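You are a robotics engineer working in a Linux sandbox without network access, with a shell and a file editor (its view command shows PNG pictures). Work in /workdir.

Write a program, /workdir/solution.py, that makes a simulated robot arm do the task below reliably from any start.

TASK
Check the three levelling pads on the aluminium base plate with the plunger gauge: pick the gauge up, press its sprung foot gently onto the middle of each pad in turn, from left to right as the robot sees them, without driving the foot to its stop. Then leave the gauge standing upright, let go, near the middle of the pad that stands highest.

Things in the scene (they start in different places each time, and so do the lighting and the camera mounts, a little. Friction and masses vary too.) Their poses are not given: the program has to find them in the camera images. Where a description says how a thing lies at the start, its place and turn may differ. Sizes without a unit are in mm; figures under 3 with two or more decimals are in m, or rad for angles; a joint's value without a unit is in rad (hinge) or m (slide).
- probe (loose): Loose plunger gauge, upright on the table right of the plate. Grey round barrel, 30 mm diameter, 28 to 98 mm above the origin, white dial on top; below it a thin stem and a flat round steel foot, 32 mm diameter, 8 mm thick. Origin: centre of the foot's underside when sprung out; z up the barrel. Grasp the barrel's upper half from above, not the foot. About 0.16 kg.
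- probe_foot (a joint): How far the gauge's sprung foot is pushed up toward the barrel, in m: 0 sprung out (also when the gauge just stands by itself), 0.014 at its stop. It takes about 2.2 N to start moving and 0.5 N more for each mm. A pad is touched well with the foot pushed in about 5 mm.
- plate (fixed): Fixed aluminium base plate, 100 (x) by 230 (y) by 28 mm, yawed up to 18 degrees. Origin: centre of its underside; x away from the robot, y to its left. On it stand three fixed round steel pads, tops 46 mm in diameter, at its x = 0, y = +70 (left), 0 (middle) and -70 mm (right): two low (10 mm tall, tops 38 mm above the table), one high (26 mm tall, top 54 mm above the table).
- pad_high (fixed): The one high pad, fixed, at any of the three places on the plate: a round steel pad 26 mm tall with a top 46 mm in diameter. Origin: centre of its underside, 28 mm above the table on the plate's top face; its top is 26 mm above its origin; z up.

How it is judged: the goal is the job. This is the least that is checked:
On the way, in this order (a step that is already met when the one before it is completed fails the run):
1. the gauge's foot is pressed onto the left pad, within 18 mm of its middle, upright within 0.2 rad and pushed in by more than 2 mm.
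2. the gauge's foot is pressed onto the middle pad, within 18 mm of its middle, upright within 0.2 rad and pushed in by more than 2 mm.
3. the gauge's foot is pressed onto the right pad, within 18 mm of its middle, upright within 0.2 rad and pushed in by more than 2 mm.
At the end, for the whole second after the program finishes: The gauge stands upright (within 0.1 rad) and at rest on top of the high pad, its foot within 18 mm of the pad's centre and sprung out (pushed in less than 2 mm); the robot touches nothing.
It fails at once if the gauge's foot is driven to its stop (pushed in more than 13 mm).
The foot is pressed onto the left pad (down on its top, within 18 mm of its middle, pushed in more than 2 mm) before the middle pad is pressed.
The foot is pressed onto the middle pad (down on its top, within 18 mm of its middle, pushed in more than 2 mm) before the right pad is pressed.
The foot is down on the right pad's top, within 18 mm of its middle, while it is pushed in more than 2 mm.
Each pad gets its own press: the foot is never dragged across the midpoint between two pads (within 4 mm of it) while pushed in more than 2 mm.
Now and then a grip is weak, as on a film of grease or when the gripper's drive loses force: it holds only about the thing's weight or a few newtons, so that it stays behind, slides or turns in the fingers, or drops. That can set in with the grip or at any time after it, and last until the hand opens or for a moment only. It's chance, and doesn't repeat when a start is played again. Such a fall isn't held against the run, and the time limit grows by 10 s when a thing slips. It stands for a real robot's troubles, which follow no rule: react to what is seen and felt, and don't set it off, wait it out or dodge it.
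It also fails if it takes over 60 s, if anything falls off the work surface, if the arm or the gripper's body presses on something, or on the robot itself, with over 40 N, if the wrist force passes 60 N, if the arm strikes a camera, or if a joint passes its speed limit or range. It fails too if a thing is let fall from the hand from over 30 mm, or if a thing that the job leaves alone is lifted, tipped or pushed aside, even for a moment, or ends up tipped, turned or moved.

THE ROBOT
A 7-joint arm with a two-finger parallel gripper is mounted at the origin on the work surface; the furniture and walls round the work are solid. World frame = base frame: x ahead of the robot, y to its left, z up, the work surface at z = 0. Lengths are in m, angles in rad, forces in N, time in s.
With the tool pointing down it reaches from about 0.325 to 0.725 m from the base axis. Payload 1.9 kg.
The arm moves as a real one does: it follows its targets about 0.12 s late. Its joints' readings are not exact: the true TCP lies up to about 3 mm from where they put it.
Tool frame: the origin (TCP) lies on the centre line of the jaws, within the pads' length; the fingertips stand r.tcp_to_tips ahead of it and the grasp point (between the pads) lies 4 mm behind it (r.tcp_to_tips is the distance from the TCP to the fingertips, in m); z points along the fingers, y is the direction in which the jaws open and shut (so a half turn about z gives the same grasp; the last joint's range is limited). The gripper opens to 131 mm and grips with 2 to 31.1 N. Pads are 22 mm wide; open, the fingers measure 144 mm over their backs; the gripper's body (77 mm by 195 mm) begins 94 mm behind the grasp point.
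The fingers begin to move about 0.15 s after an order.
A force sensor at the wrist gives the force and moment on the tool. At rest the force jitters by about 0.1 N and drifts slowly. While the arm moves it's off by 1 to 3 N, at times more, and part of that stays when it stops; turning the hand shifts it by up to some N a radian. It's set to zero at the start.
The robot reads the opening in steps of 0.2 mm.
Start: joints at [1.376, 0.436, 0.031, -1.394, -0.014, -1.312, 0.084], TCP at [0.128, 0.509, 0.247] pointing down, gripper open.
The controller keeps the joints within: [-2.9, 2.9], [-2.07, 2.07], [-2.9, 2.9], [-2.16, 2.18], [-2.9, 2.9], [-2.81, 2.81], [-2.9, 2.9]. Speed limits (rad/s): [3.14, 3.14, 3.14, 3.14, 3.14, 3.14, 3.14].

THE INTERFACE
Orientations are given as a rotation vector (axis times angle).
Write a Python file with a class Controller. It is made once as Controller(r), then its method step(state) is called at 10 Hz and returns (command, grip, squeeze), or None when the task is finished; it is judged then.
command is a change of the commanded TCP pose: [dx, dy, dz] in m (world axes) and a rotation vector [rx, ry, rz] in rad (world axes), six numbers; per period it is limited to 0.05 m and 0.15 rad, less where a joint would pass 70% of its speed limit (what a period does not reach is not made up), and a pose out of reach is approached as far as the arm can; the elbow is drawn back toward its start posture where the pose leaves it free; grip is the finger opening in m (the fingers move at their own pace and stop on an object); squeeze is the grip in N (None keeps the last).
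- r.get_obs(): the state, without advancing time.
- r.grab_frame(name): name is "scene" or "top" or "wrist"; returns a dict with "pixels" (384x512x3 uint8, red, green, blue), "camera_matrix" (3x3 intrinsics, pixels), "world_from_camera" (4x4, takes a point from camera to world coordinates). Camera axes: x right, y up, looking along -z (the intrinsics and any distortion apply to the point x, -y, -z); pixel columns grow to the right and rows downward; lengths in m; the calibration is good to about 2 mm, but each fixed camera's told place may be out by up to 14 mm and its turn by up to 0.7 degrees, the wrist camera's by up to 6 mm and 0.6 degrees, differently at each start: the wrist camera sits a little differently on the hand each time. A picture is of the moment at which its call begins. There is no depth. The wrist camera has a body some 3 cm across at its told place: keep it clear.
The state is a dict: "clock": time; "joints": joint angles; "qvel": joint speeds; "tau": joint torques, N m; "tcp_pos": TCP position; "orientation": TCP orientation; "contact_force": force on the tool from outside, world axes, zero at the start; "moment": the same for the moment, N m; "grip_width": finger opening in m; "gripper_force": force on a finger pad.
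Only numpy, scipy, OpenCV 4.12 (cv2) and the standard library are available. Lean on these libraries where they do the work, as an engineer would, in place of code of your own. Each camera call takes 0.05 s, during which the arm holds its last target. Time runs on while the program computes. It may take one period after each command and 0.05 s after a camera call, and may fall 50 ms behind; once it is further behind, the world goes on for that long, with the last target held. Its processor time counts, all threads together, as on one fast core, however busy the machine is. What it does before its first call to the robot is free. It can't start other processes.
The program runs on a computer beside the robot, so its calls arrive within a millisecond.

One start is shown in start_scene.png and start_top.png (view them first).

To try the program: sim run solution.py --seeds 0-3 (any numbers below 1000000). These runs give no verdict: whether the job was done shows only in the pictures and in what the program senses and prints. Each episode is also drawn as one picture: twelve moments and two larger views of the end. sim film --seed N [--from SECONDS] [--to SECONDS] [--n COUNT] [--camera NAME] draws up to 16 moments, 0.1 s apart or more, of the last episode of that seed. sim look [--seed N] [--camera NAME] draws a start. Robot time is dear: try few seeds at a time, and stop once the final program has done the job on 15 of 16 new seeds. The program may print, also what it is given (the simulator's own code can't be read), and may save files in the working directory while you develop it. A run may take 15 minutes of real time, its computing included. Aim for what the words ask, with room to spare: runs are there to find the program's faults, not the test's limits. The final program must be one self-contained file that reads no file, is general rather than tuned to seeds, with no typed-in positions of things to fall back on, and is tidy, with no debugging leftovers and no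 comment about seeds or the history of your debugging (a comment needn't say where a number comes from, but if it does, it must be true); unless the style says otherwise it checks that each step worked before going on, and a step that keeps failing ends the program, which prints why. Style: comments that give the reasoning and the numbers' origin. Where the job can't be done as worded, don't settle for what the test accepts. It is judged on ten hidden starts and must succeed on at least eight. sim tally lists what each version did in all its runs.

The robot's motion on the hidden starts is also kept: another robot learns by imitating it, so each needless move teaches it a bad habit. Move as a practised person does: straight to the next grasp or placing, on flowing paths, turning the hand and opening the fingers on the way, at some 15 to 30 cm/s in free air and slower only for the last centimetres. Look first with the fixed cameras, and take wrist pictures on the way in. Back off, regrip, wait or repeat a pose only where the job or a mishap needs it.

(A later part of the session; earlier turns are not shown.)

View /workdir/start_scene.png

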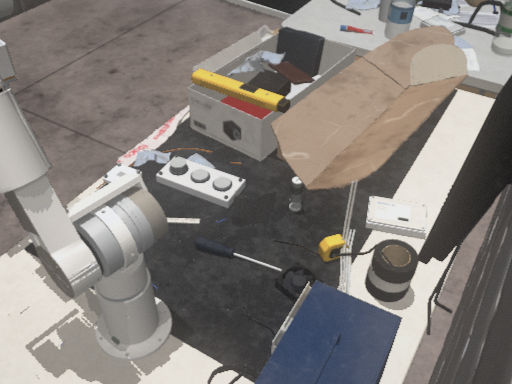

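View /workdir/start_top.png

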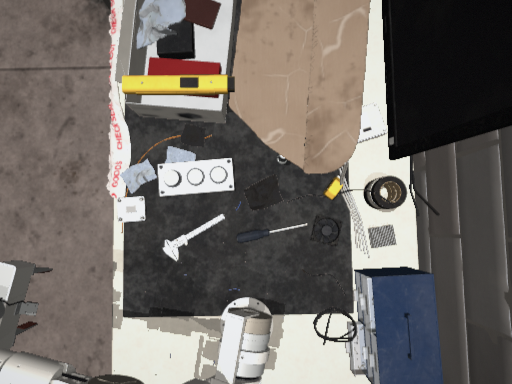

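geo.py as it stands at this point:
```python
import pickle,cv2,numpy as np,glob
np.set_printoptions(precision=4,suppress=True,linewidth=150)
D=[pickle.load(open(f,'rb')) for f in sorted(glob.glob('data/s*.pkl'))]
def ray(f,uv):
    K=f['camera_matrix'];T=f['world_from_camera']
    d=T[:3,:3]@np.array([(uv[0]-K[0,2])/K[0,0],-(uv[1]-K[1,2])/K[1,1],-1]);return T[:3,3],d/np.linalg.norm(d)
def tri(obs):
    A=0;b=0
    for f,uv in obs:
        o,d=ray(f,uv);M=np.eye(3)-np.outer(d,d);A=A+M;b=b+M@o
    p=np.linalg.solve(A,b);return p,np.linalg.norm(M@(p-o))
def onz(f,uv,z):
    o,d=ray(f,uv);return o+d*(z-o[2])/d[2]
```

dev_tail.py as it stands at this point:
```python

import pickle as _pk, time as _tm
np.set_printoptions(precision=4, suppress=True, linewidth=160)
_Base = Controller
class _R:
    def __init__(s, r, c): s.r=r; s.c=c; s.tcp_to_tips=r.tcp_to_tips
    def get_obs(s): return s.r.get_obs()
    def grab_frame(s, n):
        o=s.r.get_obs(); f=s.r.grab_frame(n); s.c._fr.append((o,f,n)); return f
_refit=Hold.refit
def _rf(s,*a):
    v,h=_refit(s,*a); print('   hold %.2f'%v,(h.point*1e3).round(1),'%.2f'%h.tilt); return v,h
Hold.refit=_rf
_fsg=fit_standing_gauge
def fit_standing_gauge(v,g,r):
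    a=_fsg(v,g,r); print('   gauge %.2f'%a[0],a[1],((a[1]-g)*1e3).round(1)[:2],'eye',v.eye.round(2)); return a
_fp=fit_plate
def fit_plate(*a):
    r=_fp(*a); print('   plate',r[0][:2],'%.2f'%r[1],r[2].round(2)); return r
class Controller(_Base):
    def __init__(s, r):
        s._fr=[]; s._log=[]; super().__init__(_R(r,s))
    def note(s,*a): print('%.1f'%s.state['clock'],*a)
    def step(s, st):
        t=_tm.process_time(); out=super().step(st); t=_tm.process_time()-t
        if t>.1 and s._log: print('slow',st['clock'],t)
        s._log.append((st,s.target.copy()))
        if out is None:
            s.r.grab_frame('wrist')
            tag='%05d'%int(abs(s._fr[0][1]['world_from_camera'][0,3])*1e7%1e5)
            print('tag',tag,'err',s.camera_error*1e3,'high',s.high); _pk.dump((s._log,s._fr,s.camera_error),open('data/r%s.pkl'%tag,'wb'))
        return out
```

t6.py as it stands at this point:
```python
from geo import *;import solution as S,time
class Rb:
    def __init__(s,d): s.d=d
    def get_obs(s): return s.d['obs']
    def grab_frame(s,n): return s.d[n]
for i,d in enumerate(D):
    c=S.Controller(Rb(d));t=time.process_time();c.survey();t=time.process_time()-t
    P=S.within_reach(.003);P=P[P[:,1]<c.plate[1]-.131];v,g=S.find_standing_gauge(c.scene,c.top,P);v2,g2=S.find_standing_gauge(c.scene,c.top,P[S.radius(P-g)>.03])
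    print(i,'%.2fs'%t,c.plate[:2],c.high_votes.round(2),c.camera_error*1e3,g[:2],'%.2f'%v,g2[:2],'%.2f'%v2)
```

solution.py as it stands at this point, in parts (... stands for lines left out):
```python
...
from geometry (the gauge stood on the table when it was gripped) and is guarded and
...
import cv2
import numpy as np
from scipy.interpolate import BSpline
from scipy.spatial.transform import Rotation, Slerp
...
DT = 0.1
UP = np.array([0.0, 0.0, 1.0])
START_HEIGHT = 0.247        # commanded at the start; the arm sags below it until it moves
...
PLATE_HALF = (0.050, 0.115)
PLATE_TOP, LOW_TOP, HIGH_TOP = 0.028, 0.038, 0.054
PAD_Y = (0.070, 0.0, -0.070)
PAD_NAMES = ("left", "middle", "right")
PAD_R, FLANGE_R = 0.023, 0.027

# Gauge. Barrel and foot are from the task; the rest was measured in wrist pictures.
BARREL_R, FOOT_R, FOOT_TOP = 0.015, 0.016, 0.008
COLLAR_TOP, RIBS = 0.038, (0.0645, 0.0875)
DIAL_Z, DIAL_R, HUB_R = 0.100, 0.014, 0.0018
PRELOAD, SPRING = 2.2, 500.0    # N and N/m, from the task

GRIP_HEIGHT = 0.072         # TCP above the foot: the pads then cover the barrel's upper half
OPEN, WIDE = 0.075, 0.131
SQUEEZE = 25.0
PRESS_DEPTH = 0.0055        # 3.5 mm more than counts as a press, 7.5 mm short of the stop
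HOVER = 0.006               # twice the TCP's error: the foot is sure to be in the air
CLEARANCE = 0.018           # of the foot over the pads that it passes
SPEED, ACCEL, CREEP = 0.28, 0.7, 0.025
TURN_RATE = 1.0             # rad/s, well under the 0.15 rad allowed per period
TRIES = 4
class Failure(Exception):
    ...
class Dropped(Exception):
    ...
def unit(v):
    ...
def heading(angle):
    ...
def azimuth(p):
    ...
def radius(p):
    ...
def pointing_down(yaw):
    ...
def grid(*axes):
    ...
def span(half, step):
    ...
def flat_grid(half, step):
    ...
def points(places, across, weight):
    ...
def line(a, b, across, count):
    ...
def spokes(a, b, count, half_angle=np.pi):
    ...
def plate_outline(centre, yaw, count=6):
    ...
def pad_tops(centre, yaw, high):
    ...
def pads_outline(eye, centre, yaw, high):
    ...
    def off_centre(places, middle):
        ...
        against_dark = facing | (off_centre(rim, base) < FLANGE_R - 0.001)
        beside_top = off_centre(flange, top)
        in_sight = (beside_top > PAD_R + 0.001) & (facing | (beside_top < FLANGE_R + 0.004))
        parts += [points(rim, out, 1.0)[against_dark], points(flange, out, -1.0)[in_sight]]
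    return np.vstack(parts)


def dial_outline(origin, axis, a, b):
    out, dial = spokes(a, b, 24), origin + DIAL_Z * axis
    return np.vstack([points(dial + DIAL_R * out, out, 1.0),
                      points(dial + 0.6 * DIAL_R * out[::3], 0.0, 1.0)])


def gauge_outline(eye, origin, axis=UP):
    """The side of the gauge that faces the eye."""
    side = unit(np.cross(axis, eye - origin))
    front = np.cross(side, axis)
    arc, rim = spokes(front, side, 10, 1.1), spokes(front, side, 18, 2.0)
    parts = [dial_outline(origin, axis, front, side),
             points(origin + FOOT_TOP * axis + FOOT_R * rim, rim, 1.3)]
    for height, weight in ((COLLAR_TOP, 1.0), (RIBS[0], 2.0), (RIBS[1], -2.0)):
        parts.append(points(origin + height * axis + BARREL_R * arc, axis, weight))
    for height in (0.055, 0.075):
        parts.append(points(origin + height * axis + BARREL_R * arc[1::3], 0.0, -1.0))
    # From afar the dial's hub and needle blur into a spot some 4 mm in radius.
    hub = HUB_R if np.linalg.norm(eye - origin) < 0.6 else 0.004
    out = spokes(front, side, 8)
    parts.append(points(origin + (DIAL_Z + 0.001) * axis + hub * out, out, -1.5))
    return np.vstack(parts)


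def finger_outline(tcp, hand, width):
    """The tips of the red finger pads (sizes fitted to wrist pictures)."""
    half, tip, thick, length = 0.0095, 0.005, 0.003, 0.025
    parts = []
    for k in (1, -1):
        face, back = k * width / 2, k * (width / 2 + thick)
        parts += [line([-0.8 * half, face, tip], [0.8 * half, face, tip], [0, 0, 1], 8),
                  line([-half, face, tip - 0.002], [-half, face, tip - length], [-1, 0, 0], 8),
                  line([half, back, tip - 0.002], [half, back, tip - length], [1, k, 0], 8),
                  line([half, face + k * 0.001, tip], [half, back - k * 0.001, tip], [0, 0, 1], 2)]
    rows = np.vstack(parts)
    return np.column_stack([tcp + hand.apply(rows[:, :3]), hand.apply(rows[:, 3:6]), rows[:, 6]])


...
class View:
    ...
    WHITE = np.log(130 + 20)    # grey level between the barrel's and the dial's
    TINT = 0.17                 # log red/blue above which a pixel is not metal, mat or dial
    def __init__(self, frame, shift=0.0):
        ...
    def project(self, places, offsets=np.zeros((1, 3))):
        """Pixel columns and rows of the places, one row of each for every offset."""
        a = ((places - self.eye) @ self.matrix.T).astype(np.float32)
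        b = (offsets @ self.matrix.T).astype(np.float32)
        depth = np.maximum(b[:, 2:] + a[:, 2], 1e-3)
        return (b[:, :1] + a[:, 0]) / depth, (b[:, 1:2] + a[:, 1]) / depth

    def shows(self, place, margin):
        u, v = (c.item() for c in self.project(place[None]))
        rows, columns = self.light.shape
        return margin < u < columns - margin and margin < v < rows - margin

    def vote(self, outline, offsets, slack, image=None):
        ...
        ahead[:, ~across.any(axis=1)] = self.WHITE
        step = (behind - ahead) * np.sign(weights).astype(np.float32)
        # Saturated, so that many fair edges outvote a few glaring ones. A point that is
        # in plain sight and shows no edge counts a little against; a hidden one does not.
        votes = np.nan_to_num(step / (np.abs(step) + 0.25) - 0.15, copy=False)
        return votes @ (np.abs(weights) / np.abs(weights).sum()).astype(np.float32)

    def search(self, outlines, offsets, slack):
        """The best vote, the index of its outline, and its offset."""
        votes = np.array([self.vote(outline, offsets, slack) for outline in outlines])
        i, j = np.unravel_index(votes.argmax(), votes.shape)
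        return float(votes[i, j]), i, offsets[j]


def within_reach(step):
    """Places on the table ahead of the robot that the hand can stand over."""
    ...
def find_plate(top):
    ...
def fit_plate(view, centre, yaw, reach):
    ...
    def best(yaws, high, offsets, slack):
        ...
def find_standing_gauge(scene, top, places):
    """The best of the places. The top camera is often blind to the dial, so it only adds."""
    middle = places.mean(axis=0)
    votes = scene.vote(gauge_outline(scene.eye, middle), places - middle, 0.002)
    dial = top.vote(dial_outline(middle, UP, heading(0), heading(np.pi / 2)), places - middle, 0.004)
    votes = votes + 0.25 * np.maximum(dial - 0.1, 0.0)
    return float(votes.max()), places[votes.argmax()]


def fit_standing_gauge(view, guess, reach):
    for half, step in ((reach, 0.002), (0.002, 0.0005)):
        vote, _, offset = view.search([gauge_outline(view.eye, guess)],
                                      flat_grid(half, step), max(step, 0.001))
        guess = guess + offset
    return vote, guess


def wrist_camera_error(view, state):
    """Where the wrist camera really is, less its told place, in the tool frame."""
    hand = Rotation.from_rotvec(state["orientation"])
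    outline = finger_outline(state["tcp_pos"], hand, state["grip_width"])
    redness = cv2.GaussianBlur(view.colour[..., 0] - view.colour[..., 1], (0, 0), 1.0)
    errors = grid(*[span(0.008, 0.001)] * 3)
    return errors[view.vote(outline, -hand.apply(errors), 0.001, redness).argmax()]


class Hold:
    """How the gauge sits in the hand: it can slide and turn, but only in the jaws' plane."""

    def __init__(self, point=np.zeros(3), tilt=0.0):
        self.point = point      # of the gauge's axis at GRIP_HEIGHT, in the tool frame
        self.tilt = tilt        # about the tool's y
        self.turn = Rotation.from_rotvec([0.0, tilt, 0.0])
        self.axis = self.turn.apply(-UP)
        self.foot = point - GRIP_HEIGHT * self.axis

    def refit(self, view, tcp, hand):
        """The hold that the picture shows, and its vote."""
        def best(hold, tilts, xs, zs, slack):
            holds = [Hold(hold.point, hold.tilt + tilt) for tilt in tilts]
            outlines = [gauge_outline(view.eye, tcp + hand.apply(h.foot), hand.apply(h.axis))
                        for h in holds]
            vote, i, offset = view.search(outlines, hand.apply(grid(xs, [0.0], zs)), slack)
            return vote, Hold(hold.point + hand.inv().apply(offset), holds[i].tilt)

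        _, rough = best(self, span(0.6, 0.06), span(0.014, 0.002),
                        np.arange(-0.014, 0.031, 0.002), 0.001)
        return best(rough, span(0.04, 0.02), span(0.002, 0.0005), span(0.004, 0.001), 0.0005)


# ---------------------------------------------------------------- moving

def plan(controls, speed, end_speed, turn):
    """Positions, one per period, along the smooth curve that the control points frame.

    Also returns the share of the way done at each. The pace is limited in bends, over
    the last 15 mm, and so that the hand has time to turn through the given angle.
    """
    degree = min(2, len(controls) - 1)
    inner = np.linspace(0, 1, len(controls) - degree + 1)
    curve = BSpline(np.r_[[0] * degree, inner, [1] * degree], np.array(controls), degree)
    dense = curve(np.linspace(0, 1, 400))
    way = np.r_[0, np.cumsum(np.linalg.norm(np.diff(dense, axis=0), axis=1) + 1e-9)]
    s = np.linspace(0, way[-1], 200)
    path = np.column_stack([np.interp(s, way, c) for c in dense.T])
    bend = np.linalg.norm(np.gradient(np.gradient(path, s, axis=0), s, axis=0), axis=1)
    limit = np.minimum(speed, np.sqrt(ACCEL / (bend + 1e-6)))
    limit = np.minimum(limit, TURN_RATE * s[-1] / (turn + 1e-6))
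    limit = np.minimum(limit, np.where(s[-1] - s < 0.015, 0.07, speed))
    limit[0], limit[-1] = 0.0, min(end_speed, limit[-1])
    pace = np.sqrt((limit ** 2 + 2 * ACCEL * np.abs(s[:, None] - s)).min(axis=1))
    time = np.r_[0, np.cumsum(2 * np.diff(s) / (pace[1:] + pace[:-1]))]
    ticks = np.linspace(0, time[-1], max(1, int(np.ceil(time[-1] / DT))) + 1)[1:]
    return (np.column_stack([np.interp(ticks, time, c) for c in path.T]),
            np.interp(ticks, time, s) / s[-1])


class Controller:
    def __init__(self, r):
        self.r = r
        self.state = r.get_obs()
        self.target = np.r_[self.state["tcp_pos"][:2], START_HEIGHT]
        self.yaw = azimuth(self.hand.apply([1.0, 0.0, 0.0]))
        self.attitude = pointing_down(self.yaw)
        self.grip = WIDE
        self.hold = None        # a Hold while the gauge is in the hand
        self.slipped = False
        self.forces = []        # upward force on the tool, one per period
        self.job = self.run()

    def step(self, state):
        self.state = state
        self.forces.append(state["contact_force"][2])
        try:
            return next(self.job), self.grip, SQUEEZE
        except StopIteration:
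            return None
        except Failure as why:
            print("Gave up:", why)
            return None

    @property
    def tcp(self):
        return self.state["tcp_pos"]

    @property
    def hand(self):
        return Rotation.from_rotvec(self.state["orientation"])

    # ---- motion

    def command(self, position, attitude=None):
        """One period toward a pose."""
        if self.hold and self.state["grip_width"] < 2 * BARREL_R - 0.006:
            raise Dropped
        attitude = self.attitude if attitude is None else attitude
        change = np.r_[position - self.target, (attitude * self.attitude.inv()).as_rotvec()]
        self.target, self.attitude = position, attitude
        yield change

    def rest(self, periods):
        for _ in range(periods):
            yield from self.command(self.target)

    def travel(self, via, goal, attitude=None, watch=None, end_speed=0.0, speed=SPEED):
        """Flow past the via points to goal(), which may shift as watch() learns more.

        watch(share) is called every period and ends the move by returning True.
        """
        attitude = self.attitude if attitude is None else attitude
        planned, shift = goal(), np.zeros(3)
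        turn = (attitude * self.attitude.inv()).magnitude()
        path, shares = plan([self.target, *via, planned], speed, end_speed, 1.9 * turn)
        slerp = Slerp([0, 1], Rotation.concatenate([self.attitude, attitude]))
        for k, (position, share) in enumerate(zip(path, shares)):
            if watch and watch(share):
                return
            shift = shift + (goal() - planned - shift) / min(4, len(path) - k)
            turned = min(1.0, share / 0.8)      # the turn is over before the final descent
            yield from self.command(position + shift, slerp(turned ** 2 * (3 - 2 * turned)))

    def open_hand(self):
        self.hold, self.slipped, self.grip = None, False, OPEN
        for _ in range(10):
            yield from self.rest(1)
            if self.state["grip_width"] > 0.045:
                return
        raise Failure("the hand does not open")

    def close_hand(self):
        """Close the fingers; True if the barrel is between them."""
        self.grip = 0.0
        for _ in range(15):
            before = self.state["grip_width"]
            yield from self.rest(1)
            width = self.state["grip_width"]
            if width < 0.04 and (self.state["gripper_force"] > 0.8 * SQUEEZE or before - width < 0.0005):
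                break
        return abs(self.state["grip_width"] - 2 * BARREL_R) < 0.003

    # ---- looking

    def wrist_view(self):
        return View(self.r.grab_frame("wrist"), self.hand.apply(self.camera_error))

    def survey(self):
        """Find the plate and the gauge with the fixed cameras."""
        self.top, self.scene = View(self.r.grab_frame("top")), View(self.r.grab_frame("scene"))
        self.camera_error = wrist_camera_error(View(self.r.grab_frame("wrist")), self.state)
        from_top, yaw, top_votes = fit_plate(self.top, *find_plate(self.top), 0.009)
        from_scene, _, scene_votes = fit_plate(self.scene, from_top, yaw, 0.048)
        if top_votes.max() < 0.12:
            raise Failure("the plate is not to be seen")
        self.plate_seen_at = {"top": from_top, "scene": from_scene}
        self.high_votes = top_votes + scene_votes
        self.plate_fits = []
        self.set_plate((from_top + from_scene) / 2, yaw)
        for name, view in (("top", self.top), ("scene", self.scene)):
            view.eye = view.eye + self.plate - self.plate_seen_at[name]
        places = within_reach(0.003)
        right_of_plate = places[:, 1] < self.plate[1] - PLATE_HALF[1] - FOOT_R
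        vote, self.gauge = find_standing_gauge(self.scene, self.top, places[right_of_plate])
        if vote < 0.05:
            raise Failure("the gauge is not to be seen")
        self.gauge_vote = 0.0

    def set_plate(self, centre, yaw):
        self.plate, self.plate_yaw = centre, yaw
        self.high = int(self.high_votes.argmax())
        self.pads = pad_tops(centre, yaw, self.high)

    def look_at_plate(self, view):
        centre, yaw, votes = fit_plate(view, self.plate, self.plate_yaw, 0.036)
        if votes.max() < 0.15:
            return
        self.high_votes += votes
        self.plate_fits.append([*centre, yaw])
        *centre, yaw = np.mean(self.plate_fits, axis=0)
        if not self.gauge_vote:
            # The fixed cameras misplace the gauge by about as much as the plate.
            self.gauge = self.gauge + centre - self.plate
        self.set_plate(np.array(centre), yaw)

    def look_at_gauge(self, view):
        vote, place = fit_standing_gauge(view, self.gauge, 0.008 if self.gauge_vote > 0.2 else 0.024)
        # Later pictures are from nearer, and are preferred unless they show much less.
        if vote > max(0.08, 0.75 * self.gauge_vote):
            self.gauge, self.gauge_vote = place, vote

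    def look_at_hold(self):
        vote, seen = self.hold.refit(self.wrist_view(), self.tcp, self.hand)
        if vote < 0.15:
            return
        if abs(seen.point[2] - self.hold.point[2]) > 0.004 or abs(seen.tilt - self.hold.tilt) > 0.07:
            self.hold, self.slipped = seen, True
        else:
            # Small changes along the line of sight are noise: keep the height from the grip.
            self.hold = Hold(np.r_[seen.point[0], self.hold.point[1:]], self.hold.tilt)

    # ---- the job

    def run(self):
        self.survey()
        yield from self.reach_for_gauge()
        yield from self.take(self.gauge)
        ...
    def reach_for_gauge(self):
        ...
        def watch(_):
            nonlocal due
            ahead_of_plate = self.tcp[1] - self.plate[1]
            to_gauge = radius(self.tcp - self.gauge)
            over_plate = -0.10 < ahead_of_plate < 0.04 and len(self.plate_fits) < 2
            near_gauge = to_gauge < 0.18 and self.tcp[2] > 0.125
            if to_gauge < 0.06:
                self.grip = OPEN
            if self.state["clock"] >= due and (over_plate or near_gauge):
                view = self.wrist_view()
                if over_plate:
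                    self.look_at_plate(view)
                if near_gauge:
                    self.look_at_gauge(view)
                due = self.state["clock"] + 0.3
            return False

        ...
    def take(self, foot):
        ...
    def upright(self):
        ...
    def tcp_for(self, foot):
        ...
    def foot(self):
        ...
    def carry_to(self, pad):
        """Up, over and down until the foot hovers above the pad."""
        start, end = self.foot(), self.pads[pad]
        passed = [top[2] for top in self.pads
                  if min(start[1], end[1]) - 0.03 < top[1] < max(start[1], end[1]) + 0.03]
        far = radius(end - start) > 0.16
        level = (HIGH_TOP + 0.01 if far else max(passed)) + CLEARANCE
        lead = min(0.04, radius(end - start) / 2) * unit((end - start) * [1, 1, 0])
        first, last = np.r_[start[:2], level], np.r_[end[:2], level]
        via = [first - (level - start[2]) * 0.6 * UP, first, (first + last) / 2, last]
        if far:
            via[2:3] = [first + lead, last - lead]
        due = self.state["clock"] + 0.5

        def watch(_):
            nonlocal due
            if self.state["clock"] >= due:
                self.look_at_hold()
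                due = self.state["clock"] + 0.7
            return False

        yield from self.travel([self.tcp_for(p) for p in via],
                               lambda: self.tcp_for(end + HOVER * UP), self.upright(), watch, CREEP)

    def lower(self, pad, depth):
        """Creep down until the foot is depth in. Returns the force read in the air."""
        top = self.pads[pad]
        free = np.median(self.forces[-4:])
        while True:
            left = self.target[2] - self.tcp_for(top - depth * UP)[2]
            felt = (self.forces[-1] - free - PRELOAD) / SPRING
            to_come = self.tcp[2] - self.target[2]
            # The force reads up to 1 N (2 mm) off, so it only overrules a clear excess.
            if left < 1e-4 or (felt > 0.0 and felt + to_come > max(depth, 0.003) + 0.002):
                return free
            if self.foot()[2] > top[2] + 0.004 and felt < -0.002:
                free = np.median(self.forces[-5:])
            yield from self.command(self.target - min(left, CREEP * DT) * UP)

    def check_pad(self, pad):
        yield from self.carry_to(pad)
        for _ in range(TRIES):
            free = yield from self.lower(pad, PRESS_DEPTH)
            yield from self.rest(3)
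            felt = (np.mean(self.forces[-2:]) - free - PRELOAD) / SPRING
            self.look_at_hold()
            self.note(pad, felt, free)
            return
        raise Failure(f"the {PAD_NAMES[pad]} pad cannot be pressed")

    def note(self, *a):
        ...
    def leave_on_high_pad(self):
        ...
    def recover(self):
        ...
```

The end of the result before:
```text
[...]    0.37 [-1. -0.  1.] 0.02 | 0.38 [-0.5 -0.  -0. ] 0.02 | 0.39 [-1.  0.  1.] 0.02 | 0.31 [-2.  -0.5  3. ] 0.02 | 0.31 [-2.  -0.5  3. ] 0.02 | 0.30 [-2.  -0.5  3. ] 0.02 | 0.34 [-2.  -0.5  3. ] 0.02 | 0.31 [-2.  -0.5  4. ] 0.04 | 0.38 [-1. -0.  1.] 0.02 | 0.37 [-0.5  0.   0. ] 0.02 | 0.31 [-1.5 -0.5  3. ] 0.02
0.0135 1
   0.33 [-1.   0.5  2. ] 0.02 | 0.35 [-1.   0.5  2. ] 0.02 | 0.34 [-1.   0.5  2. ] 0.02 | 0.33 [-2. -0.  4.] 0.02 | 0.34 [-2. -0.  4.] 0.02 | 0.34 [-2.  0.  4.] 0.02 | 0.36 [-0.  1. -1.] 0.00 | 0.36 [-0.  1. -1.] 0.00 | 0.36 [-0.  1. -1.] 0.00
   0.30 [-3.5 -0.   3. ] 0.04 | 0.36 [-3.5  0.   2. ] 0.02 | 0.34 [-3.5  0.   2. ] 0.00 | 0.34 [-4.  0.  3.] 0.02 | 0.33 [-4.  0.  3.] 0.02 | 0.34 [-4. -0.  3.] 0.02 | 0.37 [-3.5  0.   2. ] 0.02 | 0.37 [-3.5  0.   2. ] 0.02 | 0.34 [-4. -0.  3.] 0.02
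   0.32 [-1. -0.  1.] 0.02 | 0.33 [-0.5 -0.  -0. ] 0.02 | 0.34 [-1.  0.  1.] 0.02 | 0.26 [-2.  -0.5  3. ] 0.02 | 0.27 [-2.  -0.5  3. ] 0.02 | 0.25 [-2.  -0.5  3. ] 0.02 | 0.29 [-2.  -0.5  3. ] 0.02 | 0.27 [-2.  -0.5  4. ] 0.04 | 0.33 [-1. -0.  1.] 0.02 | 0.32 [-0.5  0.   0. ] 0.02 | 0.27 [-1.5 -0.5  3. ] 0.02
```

```bash
cd /workdir; cat > ed.py <<'E'
s=open('solution.py').read()
def rep(a,b):
    global s
    assert s.count(a)==1,a
    s=s.replace(a,b)
def between(a,b,new):
    global s
    i=s.index(a);j=s.index(b,i) if b else len(s)
    s=s[:i]+new+s[j:]
def save(): open('solution.py','w').write(s)
E
python3 - <<'E'
from ed import *
rep("0.100, 0.014, 0.0018","0.100, 0.0137, 0.0018")
between("def dial_outline","def finger_outline",'''def dial_outline(origin, axis, a, b):
    out = spokes(a, b, 24)
    return points(origin + DIAL_Z * axis + DIAL_R * out, out, 1.0)


def gauge_outline(eye, origin, axis=UP, held=False):
    """The side of the gauge that faces the eye.

    In the hand the foot moves and the dial lies in shadow, so only the edges on the
    barrel and the dial are used then.
    """
    side = unit(np.cross(axis, eye - origin))
    front = np.cross(side, axis)
    arc, rim, out = spokes(front, side, 10, 1.1), spokes(front, side, 18, 2.0), spokes(front, side, 8)
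    # From afar the dial's hub and needle blur into a spot some 4 mm in radius.
    hub = HUB_R if np.linalg.norm(eye - origin) < 0.6 else 0.004
    parts = [dial_outline(origin, axis, front, side),
             points(origin + (DIAL_Z + 0.001) * axis + hub * out, out, -1.5)]
    for height, weight in ((COLLAR_TOP, 1.0), (RIBS[0], 2.0), (RIBS[1], -2.0)):
        parts.append(points(origin + height * axis + BARREL_R * arc, axis, weight))
    if not held:
        parts += [points(origin + FOOT_TOP * axis + FOOT_R * rim, rim, 1.3),
                  points(origin + DIAL_Z * axis + 0.6 * DIAL_R * out, 0.0, 1.0)]
        for height in (0.055, 0.075):
            parts.append(points(origin + height * axis + BARREL_R * arc[1::3], 0.0, -1.0))
    return np.vstack(parts)


''')
rep("0.25 * np.maximum(dial - 0.1, 0.0)","0.25 * np.maximum(dial, 0.0)")
rep('''    def search(self, outlines, offsets, slack):
        """The best vote, the index of its outline, and its offset."""
        votes = np.array([self.vote(outline, offsets, slack) for outline in outlines])
''','''    def search(self, outlines, offsets, slack, cost=0.0):
        """The best vote less cost, the index of its outline, and its offset."""
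        votes = np.array([self.vote(outline, offsets, slack) for outline in outlines]) - cost
''')
between("    def shows(","    def vote(","")
between("class Hold","# ------",'''class Hold:
    """How the gauge sits in the hand: it can slide and turn, but only in the jaws' plane."""

    def __init__(self, point, tilt=0.0, seen=False):
        self.point = point      # of the gauge's axis at GRIP_HEIGHT, in the tool frame
        self.tilt = tilt        # about the tool's y
        self.seen = seen
        self.turn = Rotation.from_rotvec([0.0, tilt, 0.0])
        self.axis = self.turn.apply(-UP)
        self.foot = point - GRIP_HEIGHT * self.axis

    def refit(self, view, tcp, hand):
        """The vote for the hold that the picture shows, and that hold.

        One camera hardly tells a slide from a sideways shift along its line of sight.
        In the first picture the height is known from the grip, and in later ones the
        sideways place is known from the first; straying from what is known costs votes.
        """
        stiffness = np.array([15.0, 15.0, 3.0] if self.seen else [0.0, 0.0, 20.0])

        def best(near, tilts, offsets, slack):
            holds = [Hold(near.point, near.tilt + tilt) for tilt in tilts]
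            outlines = [gauge_outline(view.eye, tcp + hand.apply(h.foot), hand.apply(h.axis), True)
                        for h in holds]
            cost = (np.abs(near.point + offsets - self.point) @ stiffness
                    + 0.4 * np.abs(near.tilt + tilts - self.tilt)[:, None])
            vote, i, offset = view.search(outlines, hand.apply(offsets), slack, np.minimum(cost, 0.1))
            return vote, Hold(near.point + hand.inv().apply(offset), holds[i].tilt, True)

        _, rough = best(self, span(0.6, 0.06),
                        grid(span(0.014, 0.002), [0.0], np.arange(-0.014, 0.031, 0.002)), 0.001)
        fine = grid(span(0.002, 0.0005), span(0.001, 0.0005), span(0.003, 0.001))
        return max((best(near, span(0.02, 0.02), fine, 0.0005) for near in (self, rough)),
                   key=lambda fit: fit[0])


''')
rep('''        self.gauge_vote = 0.0

''','''        self.sightings = None

''')
rep("if not self.gauge_vote:","if self.sightings is None:")
between("    def look_at_gauge","    # ---- the job",'''    def look_at_gauge(self, view):
        if self.sightings is None:
            self.sightings = Sightings(self.gauge)
        self.gauge = self.sightings.add(view)

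    def look_at_hold(self):
        vote, seen = self.hold.refit(self.wrist_view(), self.tcp, self.hand)
        if vote < 0.12:
            return
        if abs(seen.point[2] - self.hold.point[2]) > 0.0025 or abs(seen.tilt - self.hold.tilt) > 0.07:
            self.hold, self.slipped = seen, True
        elif not self.hold.seen:
            self.hold = Hold(np.r_[seen.point[:2], self.hold.point[2]], self.hold.tilt, True)

''')
between("def fit_standing_gauge","def wrist_camera_error",'''class Sightings:
    """Wrist pictures of the standing gauge, pooled: each may show only a sliver of it."""

    def __init__(self, guess):
        self.guess, self.offsets = guess, flat_grid(0.028, 0.001)
        self.votes = np.zeros(len(self.offsets))
        self.confidence = 0.0

    def add(self, view):
        """Take in a picture; returns the likeliest place of the foot."""
        votes = view.vote(gauge_outline(view.eye, self.guess), self.offsets, 0.0015)
        self.votes = 0.7 * self.votes + np.maximum(votes, 0.0)  # later pictures are from nearer
        best = np.argmax(self.votes - 100 * radius(self.offsets) ** 2)
        self.confidence = max(self.confidence, self.votes[best])
        return self.guess + self.offsets[best]


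''')
rep('''                due = self.state["clock"] + 0.3
''','''                unsure = near_gauge and self.sightings.confidence < 0.25
                due = self.state["clock"] + (0.2 if unsure else 0.3)
''')
between("    def check_pad",None,'''    def felt_depth(self, free):
        """Hold still for the force to settle, and read the foot's travel from it."""
        yield from self.rest(3)
        return (np.mean(self.forces[-2:]) - free - PRELOAD) / SPRING

    def set_down(self, pad):
        """Let go of the gauge on the pad that it hovers over or presses."""
        standing = self.pads[pad] - 0.0005 * UP
        if self.target[2] > self.tcp_for(standing)[2]:
            yield from self.lower(pad, 0.0005, np.median(self.forces[-4:]))
        yield from self.travel([], lambda: self.tcp_for(standing), self.upright())
        yield from self.open_hand()

    def regrip(self, pad):
        """A grip that has slipped may stay weak: stand the gauge on the pad and grip afresh."""
        yield from self.set_down(pad)
        foot = Sightings(self.pads[pad]).add(self.wrist_view())
        yield from self.travel([], lambda: foot + GRIP_HEIGHT * UP, pointing_down(self.yaw))
        yield from self.take(foot)

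    def press(self, pad):
        """From hovering, press the foot in; True if the force confirms it."""
        free = yield from self.lower(pad, PRESS_DEPTH, np.median(self.forces[-4:]))
        felt = yield from self.felt_depth(free)
        self.look_at_hold()
        self.note(pad, felt, free, self.pads[pad] - self.foot())
        if felt < 0.0035 and not self.slipped:
            # 3 mm more covers the TCP's error, and with it is still short of the stop.
            yield from self.lower(pad, PRESS_DEPTH + 0.003, free)
            felt = yield from self.felt_depth(free)
            self.look_at_hold()
            self.note(pad, felt, free, self.pads[pad] - self.foot())
        depth = self.pads[pad][2] - self.foot()[2]
        return felt > 0.003 and (depth > 0.0035 or not self.slipped)

    def check_pad(self, pad):
        yield from self.carry_to(pad)
        for attempt in range(TRIES):
            if self.slipped or attempt:
                yield from self.regrip(pad)
                yield from self.travel([], lambda: self.tcp_for(self.pads[pad] + HOVER * UP))
                yield from self.rest(3)
            if (yield from self.press(pad)):
                return
        raise Failure(f"the {PAD_NAMES[pad]} pad cannot be pressed")

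    def note(self, *a):
        pass

    def leave_on_high_pad(self):
        top = self.pads[self.high]
        if radius(self.foot() - top) > PAD_R:
            yield from self.carry_to(self.high)
        yield from self.set_down(self.high)
        clear = self.target + 0.06 * UP
        yield from self.travel([], lambda: clear)
        sightings = Sightings(top)
        foot = sightings.add(self.wrist_view())
        self.note("end", sightings.confidence, foot - top)

    def recover(self):
        raise Failure("dropped")
        yield
''')
rep('''    def lower(self, pad, depth):
        """Creep down until the foot is depth in. Returns the force read in the air."""
        top = self.pads[pad]
        free = np.median(self.forces[-4:])
''','''    def lower(self, pad, depth, free):
        """Creep down until the foot is depth in.

        free is the force read with the foot in the air; a fresher value is returned.
        """
        top = self.pads[pad]
''')
rep('''        yield from self.travel([], lambda: self.tcp_for(standing), self.upright())
''','''        else:
            yield from self.travel([], lambda: self.tcp_for(standing), self.upright())
''')
rep('''        """Up, over and down until the foot hovers above the pad."""
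''','''        """Up, over and down until the foot hovers above the pad."""
        under = [i for i, top in enumerate(self.pads) if radius(self.foot() - top) < PAD_R]
        if self.slipped and under:
            yield from self.regrip(under[0])
''')
save()
E
python3 - <<'E'
s=open('/workdir/dev_tail.py').read()
i=s.index('_fsg=');j=s.index('_fp=')
s=s[:i]+'''_add=Sightings.add
def _ad(s,v):
    p=_add(s,v); print('   gauge %.2f %.2f'%(s.votes.max(),s.confidence),p,((p-s.guess)*1e3).round(1)[:2]); return p
Sightings.add=_ad
'''+s[j:]
s=s.replace("print('   hold %.2f'%v,(h.point*1e3).round(1),'%.2f'%h.tilt); return v,h","(not s.seen or v<.2 or abs(h.point-s.point).max()>.0012 or abs(h.tilt-s.tilt)>.03) and print('   hold %.2f'%v,(h.point*1e3).round(1),'%.2f'%h.tilt); return v,h")
s=s.replace("r=_fp(*a); print(","r=_fp(*a); a[3]==0.036 and print(")
s=s.replace("def note(s,*a): print('%.1f'%s.state['clock'],*a)","def note(s,*a): print('%.1f'%s.state['clock'],*[np.round(x,4) if not isinstance(x,str) else x for x in a])")
s=s.replace("        if out is None:\n            s.r.grab_frame('wrist')","        if out is None:\n            [s.r.grab_frame(n) for n in ('wrist','top','scene')]")
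open('/workdir/dev_tail.py','w').write(s)
E
python3 - <<'E'
import re
s=open('/workdir/t6.py').read()
s=s.replace("print(i,'%.2fs'%t,c.plate[:2],c.high_votes.round(2),c.camera_error*1e3,g[:2],'%.2f'%v,g2[:2],'%.2f'%v2)","print(i,'%.2f/%.2f'%(v,v2),g[:2].round(2),end='; ')")
open('/workdir/t6.py','w').write(s)
E
python3 t6.py; cat solution.py dev_tail.py > dev.py; sim run dev.py --seeds 0-5
```

```text
0 0.58/0.13 [ 0.39 -0.18]; 1 0.49/0.17 [ 0.45 -0.16]; 2 0.24/0.14 [ 0.51 -0.13]; 3 0.37/0.13 [ 0.33 -0.32]; 4 0.48/0.21 [ 0.48 -0.12]; 5 0.36/0.16 [ 0.36 -0.32]; 6 0.39/0.16 [ 0.49 -0.22]; 7 0.51/0.16 [ 0.42 -0.18]; 8 0.50/0.14 [ 0.41 -0.22]; 9 0.49/0.15 [ 0.45 -0.22]; 10 0.52/0.17 [ 0.45 -0.13]; 11 0.46/0.12 [ 0.43 -0.29]; 12 0.26/0.15 [ 0.49 -0.27]; 13 0.20/0.12 [ 0.51 -0.17]; 14 0.56/0.16 [ 0.42 -0.17]; 15 0.48/0.13 [ 0.41 -0.25]; 16 0.35/0.14 [ 0.32 -0.29]; 17 0.43/0.11 [ 0.41 -0.24]; 18 0.49/0.16 [ 0.44 -0.26]; 19 0.56/0.18 [ 0.42 -0.19]; 20 0.54/0.16 [ 0.42 -0.19]; 21 0.56/0.15 [ 0.41 -0.2 ]; 22 0.53/0.11 [ 0.4  -0.21]; 23 0.57/0.18 [ 0.42 -0.16]; 24 0.58/0.16 [ 0.36 -0.2 ]; 25 0.35/0.16 [ 0.36 -0.33]; 26 0.20/0.15 [ 0.43 -0.32]; 27 0.56/0.14 [ 0.48 -0.09]; 28 0.60/0.12 [ 0.34 -0.27]; 29 0.52/0.13 [ 0.41 -0.25]; 30 0.23/0.11 [ 0.48 -0.14]; 31 0.54/0.16 [ 0.43 -0.15]; seed 0: ran (16.4 s, 0.1 s of it while the program computed)
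  peaks (forces smoothed over 0.04 s; joint_speed as a share of its limit): {'wrist_N': 3.67, 'joint_speed': 0.42}
  printed:
       plate [0.4215 0.174 ] -0.19 [0.28 0.38 0.29]
       plate [0.4205 0.174 ] -0.19 [0.27 0.41 0.27]
       gauge 0.14 0.14 [ 0.5105 -0.126   0.    ] [9. 8.]
       gauge 0.43 0.43 [ 0.5105 -0.126   0.    ] [9. 8.]
       gauge 0.56 0.56 [ 0.5105 -0.126   0.    ] [9. 8.]
       hold 0.20 [ 0.5  0.5 -0.8] 0.00
       hold 0.12 [0.  0.5 1.2] 0.02
       hold 0.37 [-0.5  0.5  1.2] 0.00
    8.3 0 0.0068 -1.918 [-0.0008 -0.0002  0.0046]
       hold 0.37 [-0.5  0.5  1.2] 0.00
    10.3 1 0.0058 -1.4291 [-0.0008 -0.0001  0.0047]
    12.4 2 0.005 -1.3339 [-0.0007  0.0001  0.0047]
       gauge 0.28 0.28 [0.421 0.173 0.054] [ 0. -1.]
    14.9 end 0.2787 [ 0.    -0.001  0.   ]
    tag 21464 err [ 4. -2.  1.] high 1
seed 1: ran (17.53 s, 0.08 s of it while the program computed)
  peaks (forces smoothed over 0.04 s; joint_speed as a share of its limit): {'wrist_N': 3.77, 'joint_speed': 0.24}
  printed:
       plate [0.5065 0.0835] 0.29 [0.32 0.21 0.23]
       plate [0.5055 0.0845] 0.29 [0.31 0.25 0.24]
       gauge 0.07 0.07 [ 0.3305 -0.3245  0.    ] [6. 3.]
       gauge 0.30 0.30 [ 0.3315 -0.3255  0.    ] [7. 2.]
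       gauge 0.57 0.57 [ 0.3315 -0.3255  0.    ] [7. 2.]
       gauge 0.72 0.72 [ 0.3315 -0.3255  0.    ] [7. 2.]
       hold 0.30 [ 0.   0.  -0.6] 0.00
    9.3 0 0.0055 -1.1571 [-0.0008  0.      0.0048]
    11.4 1 0.0056 -1.3864 [-0.0009  0.0001  0.0047]
    13.3 2 0.0062 -1.4386 [-0.0009 -0.0003  0.0047]
       gauge 0.29 0.29 [0.485  0.1501 0.054 ] [-1. -1.]
    16.0 end 0.2863 [-0.001 -0.001  0.   ]
    tag 20284 err [3. 3. 1.] high 0
seed 2: ran (17.15 s, 0.1 s of it while the program computed)
  peaks (forces smoothed over 0.04 s; joint_speed as a share of its limit): {'wrist_N': 3.71, 'joint_speed': 0.26}
  printed:
       plate [0.537 0.205] -0.15 [0.28 0.4  0.29]
       plate [0.536 0.206] -0.15 [0.27 0.37 0.25]
       gauge 0.19 0.19 [ 0.3895 -0.1875  0.    ] [5. 7.]
       gauge 0.56 0.56 [ 0.3895 -0.1875  0.    ] [5. 7.]
       gauge 0.90 0.90 [ 0.3895 -0.1875  0.    ] [5. 7.]
       hold 0.35 [ 0.5  1.  -0.7] 0.00
    9.1 0 0.006 -1.6435 [-0.0012 -0.0001  0.0043]
    11.1 1 0.0063 -1.7145 [-0.0011 -0.0001  0.0045]
    13.2 2 0.006 -1.4682 [-0.0011  0.0001  0.0046]
       gauge 0.34 0.34 [0.5355 0.2045 0.054 ] [-1. -1.]
    15.7 end 0.3365 [-0.001 -0.001  0.   ]
    tag 53135 err [ 4. -1. -2.] high 1
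seed 3: ran (14.7 s, 0.05 s of it while the program computed)
  peaks (forces smoothed over 0.04 s; joint_speed as a share of its limit): {'wrist_N': 3.41, 'joint_speed': 0.33}
  printed:
       plate [0.4555 0.113 ] 0.10 [0.31 0.3  0.41]
       plate [0.4555 0.114 ] 0.10 [0.32 0.27 0.35]
       gauge 0.17 0.17 [ 0.453  -0.1525  0.    ] [ 3. -1.]
       gauge 0.61 0.61 [ 0.452  -0.1525  0.    ] [ 2. -1.]
       gauge 0.90 0.90 [ 0.452  -0.1525  0.    ] [ 2. -1.]
       hold 0.36 [ 0.   0.  -0.7] 0.00
       hold 0.32 [-0.5  0.   1.3] 0.00
       hold 0.32 [-0.5 -0.   1.3] 0.00
    8.1 0 0.0062 -2.3334 [-0.0009 -0.0002  0.0047]
       hold 0.30 [-0.5  0.   1.3] 0.00
       hold 0.32 [-0.5 -0.   1.3] 0.00
    9.9 1 0.0057 -1.9345 [-0.0008 -0.0004  0.0047]
       hold 0.31 [-0.5 -0.   1.3] 0.00
    11.9 2 0.0058 -2.5543 [-0.0008  0.      0.0047]
       gauge 0.28 0.28 [0.4628 0.0429 0.054 ] [ 0. -1.]
    13.2 end 0.2848 [ 0.    -0.001  0.   ]
    tag 96329 err [ 0. -1.  2.] high 2
seed 4: ran (18.05 s, 0.05 s of it while the program computed)
  peaks (forces smoothed over 0.04 s; joint_speed as a share of its limit): {'wrist_N': 3.47, 'joint_speed': 0.26}
  printed:
       plate [0.4695 0.2425] -0.14 [0.33 0.2  0.22]
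       plate [0.4685 0.2435] -0.14 [0.35 0.23 0.24]
       gauge 0.09 0.09 [ 0.3685 -0.3185  0.    ] [3. 4.]
       gauge 0.24 0.24 [ 0.3675 -0.3185  0.    ] [2. 4.]
       gauge 0.51 0.51 [ 0.3675 -0.3185  0.    ] [2. 4.]
       gauge 0.62 0.62 [ 0.3665 -0.3185  0.    ] [1. 4.]
       hold 0.27 [ 0.   0.5 -0.7] 0.00
       hold 0.22 [-1.   0.   1.3] 0.00
       hold 0.23 [-1.   0.   1.3] 0.00
    9.8 0 0.0074 -2.2331 [-0.001  -0.0002  0.0045]
       hold 0.24 [-1.   0.   1.3] 0.00
    11.9 1 0.006 -1.8349 [-0.001  -0.0003  0.0046]
    13.8 2 0.0062 -1.8766 [-0.001  -0.0001  0.0047]
       hold 0.22 [-1.   0.   1.3] 0.00
       gauge 0.13 0.13 [0.4781 0.3123 0.054 ] [-1.  0.]
    16.6 end 0.1299 [-0.001  0.     0.   ]
    tag 58591 err [-1. -1. -5.] high 0
seed 5: ran (15.85 s)
  peaks (forces smoothed over 0.04 s; joint_speed as a share of its limit): {'wrist_N': 3.77, 'joint_speed': 0.35}
  printed:
       plate [0.503 0.093] -0.06 [0.32 0.45 0.31]
       plate [0.503 0.094] -0.06 [0.3  0.42 0.29]
       gauge 0.42 0.42 [ 0.485  -0.1175  0.    ] [0. 1.]
       gauge 0.74 0.74 [ 0.485  -0.1175  0.    ] [0. 1.]
       hold 0.36 [-0.5  0.5 -0.8] 0.00
       hold 0.32 [-1.   0.5  1.2] 0.00
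    7.8 0 0.0057 -1.6176 [-0.001  -0.0001  0.0045]
       hold 0.32 [-1.   0.5  1.2] 0.00
    9.8 1 0.0054 -0.9544 [-0.0009 -0.0004  0.0046]
       hold 0.32 [-1.   0.5  1.2] 0.00
    11.8 2 0.0057 -1.3263 [-0.0008  0.0002  0.0046]
       gauge 0.21 0.21 [0.503  0.0925 0.054 ] [ 0. -1.]
    14.3 end 0.2052 [ 0.    -0.001  0.   ]
    tag 27915 err [-4. -2. -3.] high 1
seed 0 drawn, picture: /workdir/pics/film_43_0.png
seed 1 drawn, picture: /workdir/pics/film_43_1.png
seed 2 drawn, picture: /workdir/pics/film_43_2.png
seed 3 drawn, picture: /workdir/pics/film_43_3.png
seed 4 drawn, picture: /workdir/pics/film_43_4.png
seed 5 drawn, picture: /workdir/pics/film_43_5.png
6 run
```

```bash
cd /workdir; sed -i 's/\[15.0, 15.0, 3.0\]/[25.0, 25.0, 3.0]/; s/self.hold.point\[2\]) > 0.0025/self.hold.point[2]) > 0.003/' solution.py; cat solution.py dev_tail.py - > dev2.py <<'E'
_B2=Controller
class Controller(_B2):
    def step(s,st):
        out=super().step(st)
        if out is None: return None
        if not hasattr(s,'k'): s.k=int(abs(s._fr[0][1]['world_from_camera'][0,3])*1e7)%3;s.t=None
        if s.hold and s.t is None and (s.tcp[2]>.14 and s.tcp[1]>[s.gauge[1]+.02,s.plate[1]-.15,s.plate[1]+.06][s.k]): s.t=st['clock'];print('drop',s.k,s.t,s.tcp)
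        if s.t and st['clock']<s.t+.25: return out[0],.04,25
        return out
    def recover(s):
        s.hold=None;s.grip=WIDE;p=s.tcp.copy();p[2]=.24;print('noticed',s.state['clock'],s.tcp)
        s.r.grab_frame('wrist')
        yield from s.travel([],lambda:p)
        for k in range(2):
            [s.r.grab_frame(n) for n in ('wrist','top','scene')]
            yield from s.rest(10)
        raise Failure('x')
E
sim run dev2.py --seeds 2-5,7,8 | grep -E "seed|drop|notic|tag"
```

```text
seed 2: ran (12.16 s, 0.06 s of it while the program computed)
    drop 1 6.9083 [0.4776 0.0712 0.1535]
    noticed 7.4583 [0.5212 0.1999 0.1531]
    tag 53135 err [ 4. -1. -2.] high 1
seed 3: ran (14.72 s, 0.07 s of it while the program computed)
    tag 96329 err [ 0. -1.  2.] high 2
seed 4: ran (13.29 s, 0.09 s of it while the program computed)
    drop 1 7.9417 [0.4438 0.1161 0.1544]
    noticed 8.5917 [0.4718 0.2748 0.1577]
    tag 58591 err [-1. -1. -5.] high 0
seed 5: ran (11.07 s, 0.07 s of it while the program computed)
    drop 1 5.8167 [ 0.4939 -0.03    0.1537]
    noticed 6.3667 [0.5035 0.1074 0.1545]
    tag 27915 err [-4. -2. -3.] high 1
seed 7: ran (11.1 s)
    drop 1 5.85 [ 0.4351 -0.0915  0.1539]
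    noticed 6.4 [0.4474 0.0448 0.1548]
    tag 13372 err [1. 1. 1.] high 2
seed 8: ran (11.55 s, 0.05 s of it while the program computed)
    drop 0 6.2 [ 0.4222 -0.2483  0.1532]
    noticed 6.85 [ 0.4305 -0.0921  0.1547]
    tag 14864 err [1. 1. 1.] high 1
seed 2 drawn, picture: /workdir/pics/film_49_2.png
seed 3 drawn, picture: /workdir/pics/film_49_3.png
seed 4 drawn, picture: /workdir/pics/film_49_4.png
seed 5 drawn, picture: /workdir/pics/film_49_5.png
seed 7 drawn, picture: /workdir/pics/film_49_7.png
seed 8 drawn, picture: /workdir/pics/film_49_8.png
```

```bash
cd /workdir; for t in 53135 58591 27915 13372 14864; do cp data/r$t.pkl data/d$t.pkl; done; python3 - <<'E'
from geo import *
rows=[]
for t in '53135 58591 27915 13372 14864'.split():
    log,fr,_=pickle.load(open('data/d%s.pkl'%t,'rb'))
    z=lambda f,a,b:cv2.resize(f[1]['pixels'][a:a+192,b:b+256],None,fx=2,fy=2,interpolation=cv2.INTER_CUBIC)
    rows.append(np.hstack([fr[-9][1]['pixels'],fr[-3][1]['pixels'],z(fr[-2],80,100),z(fr[-1],80,110)]))
cv2.imwrite('pics/a.png',np.vstack(rows)[...,::-1])
E
```

View /workdir/pics/a.png

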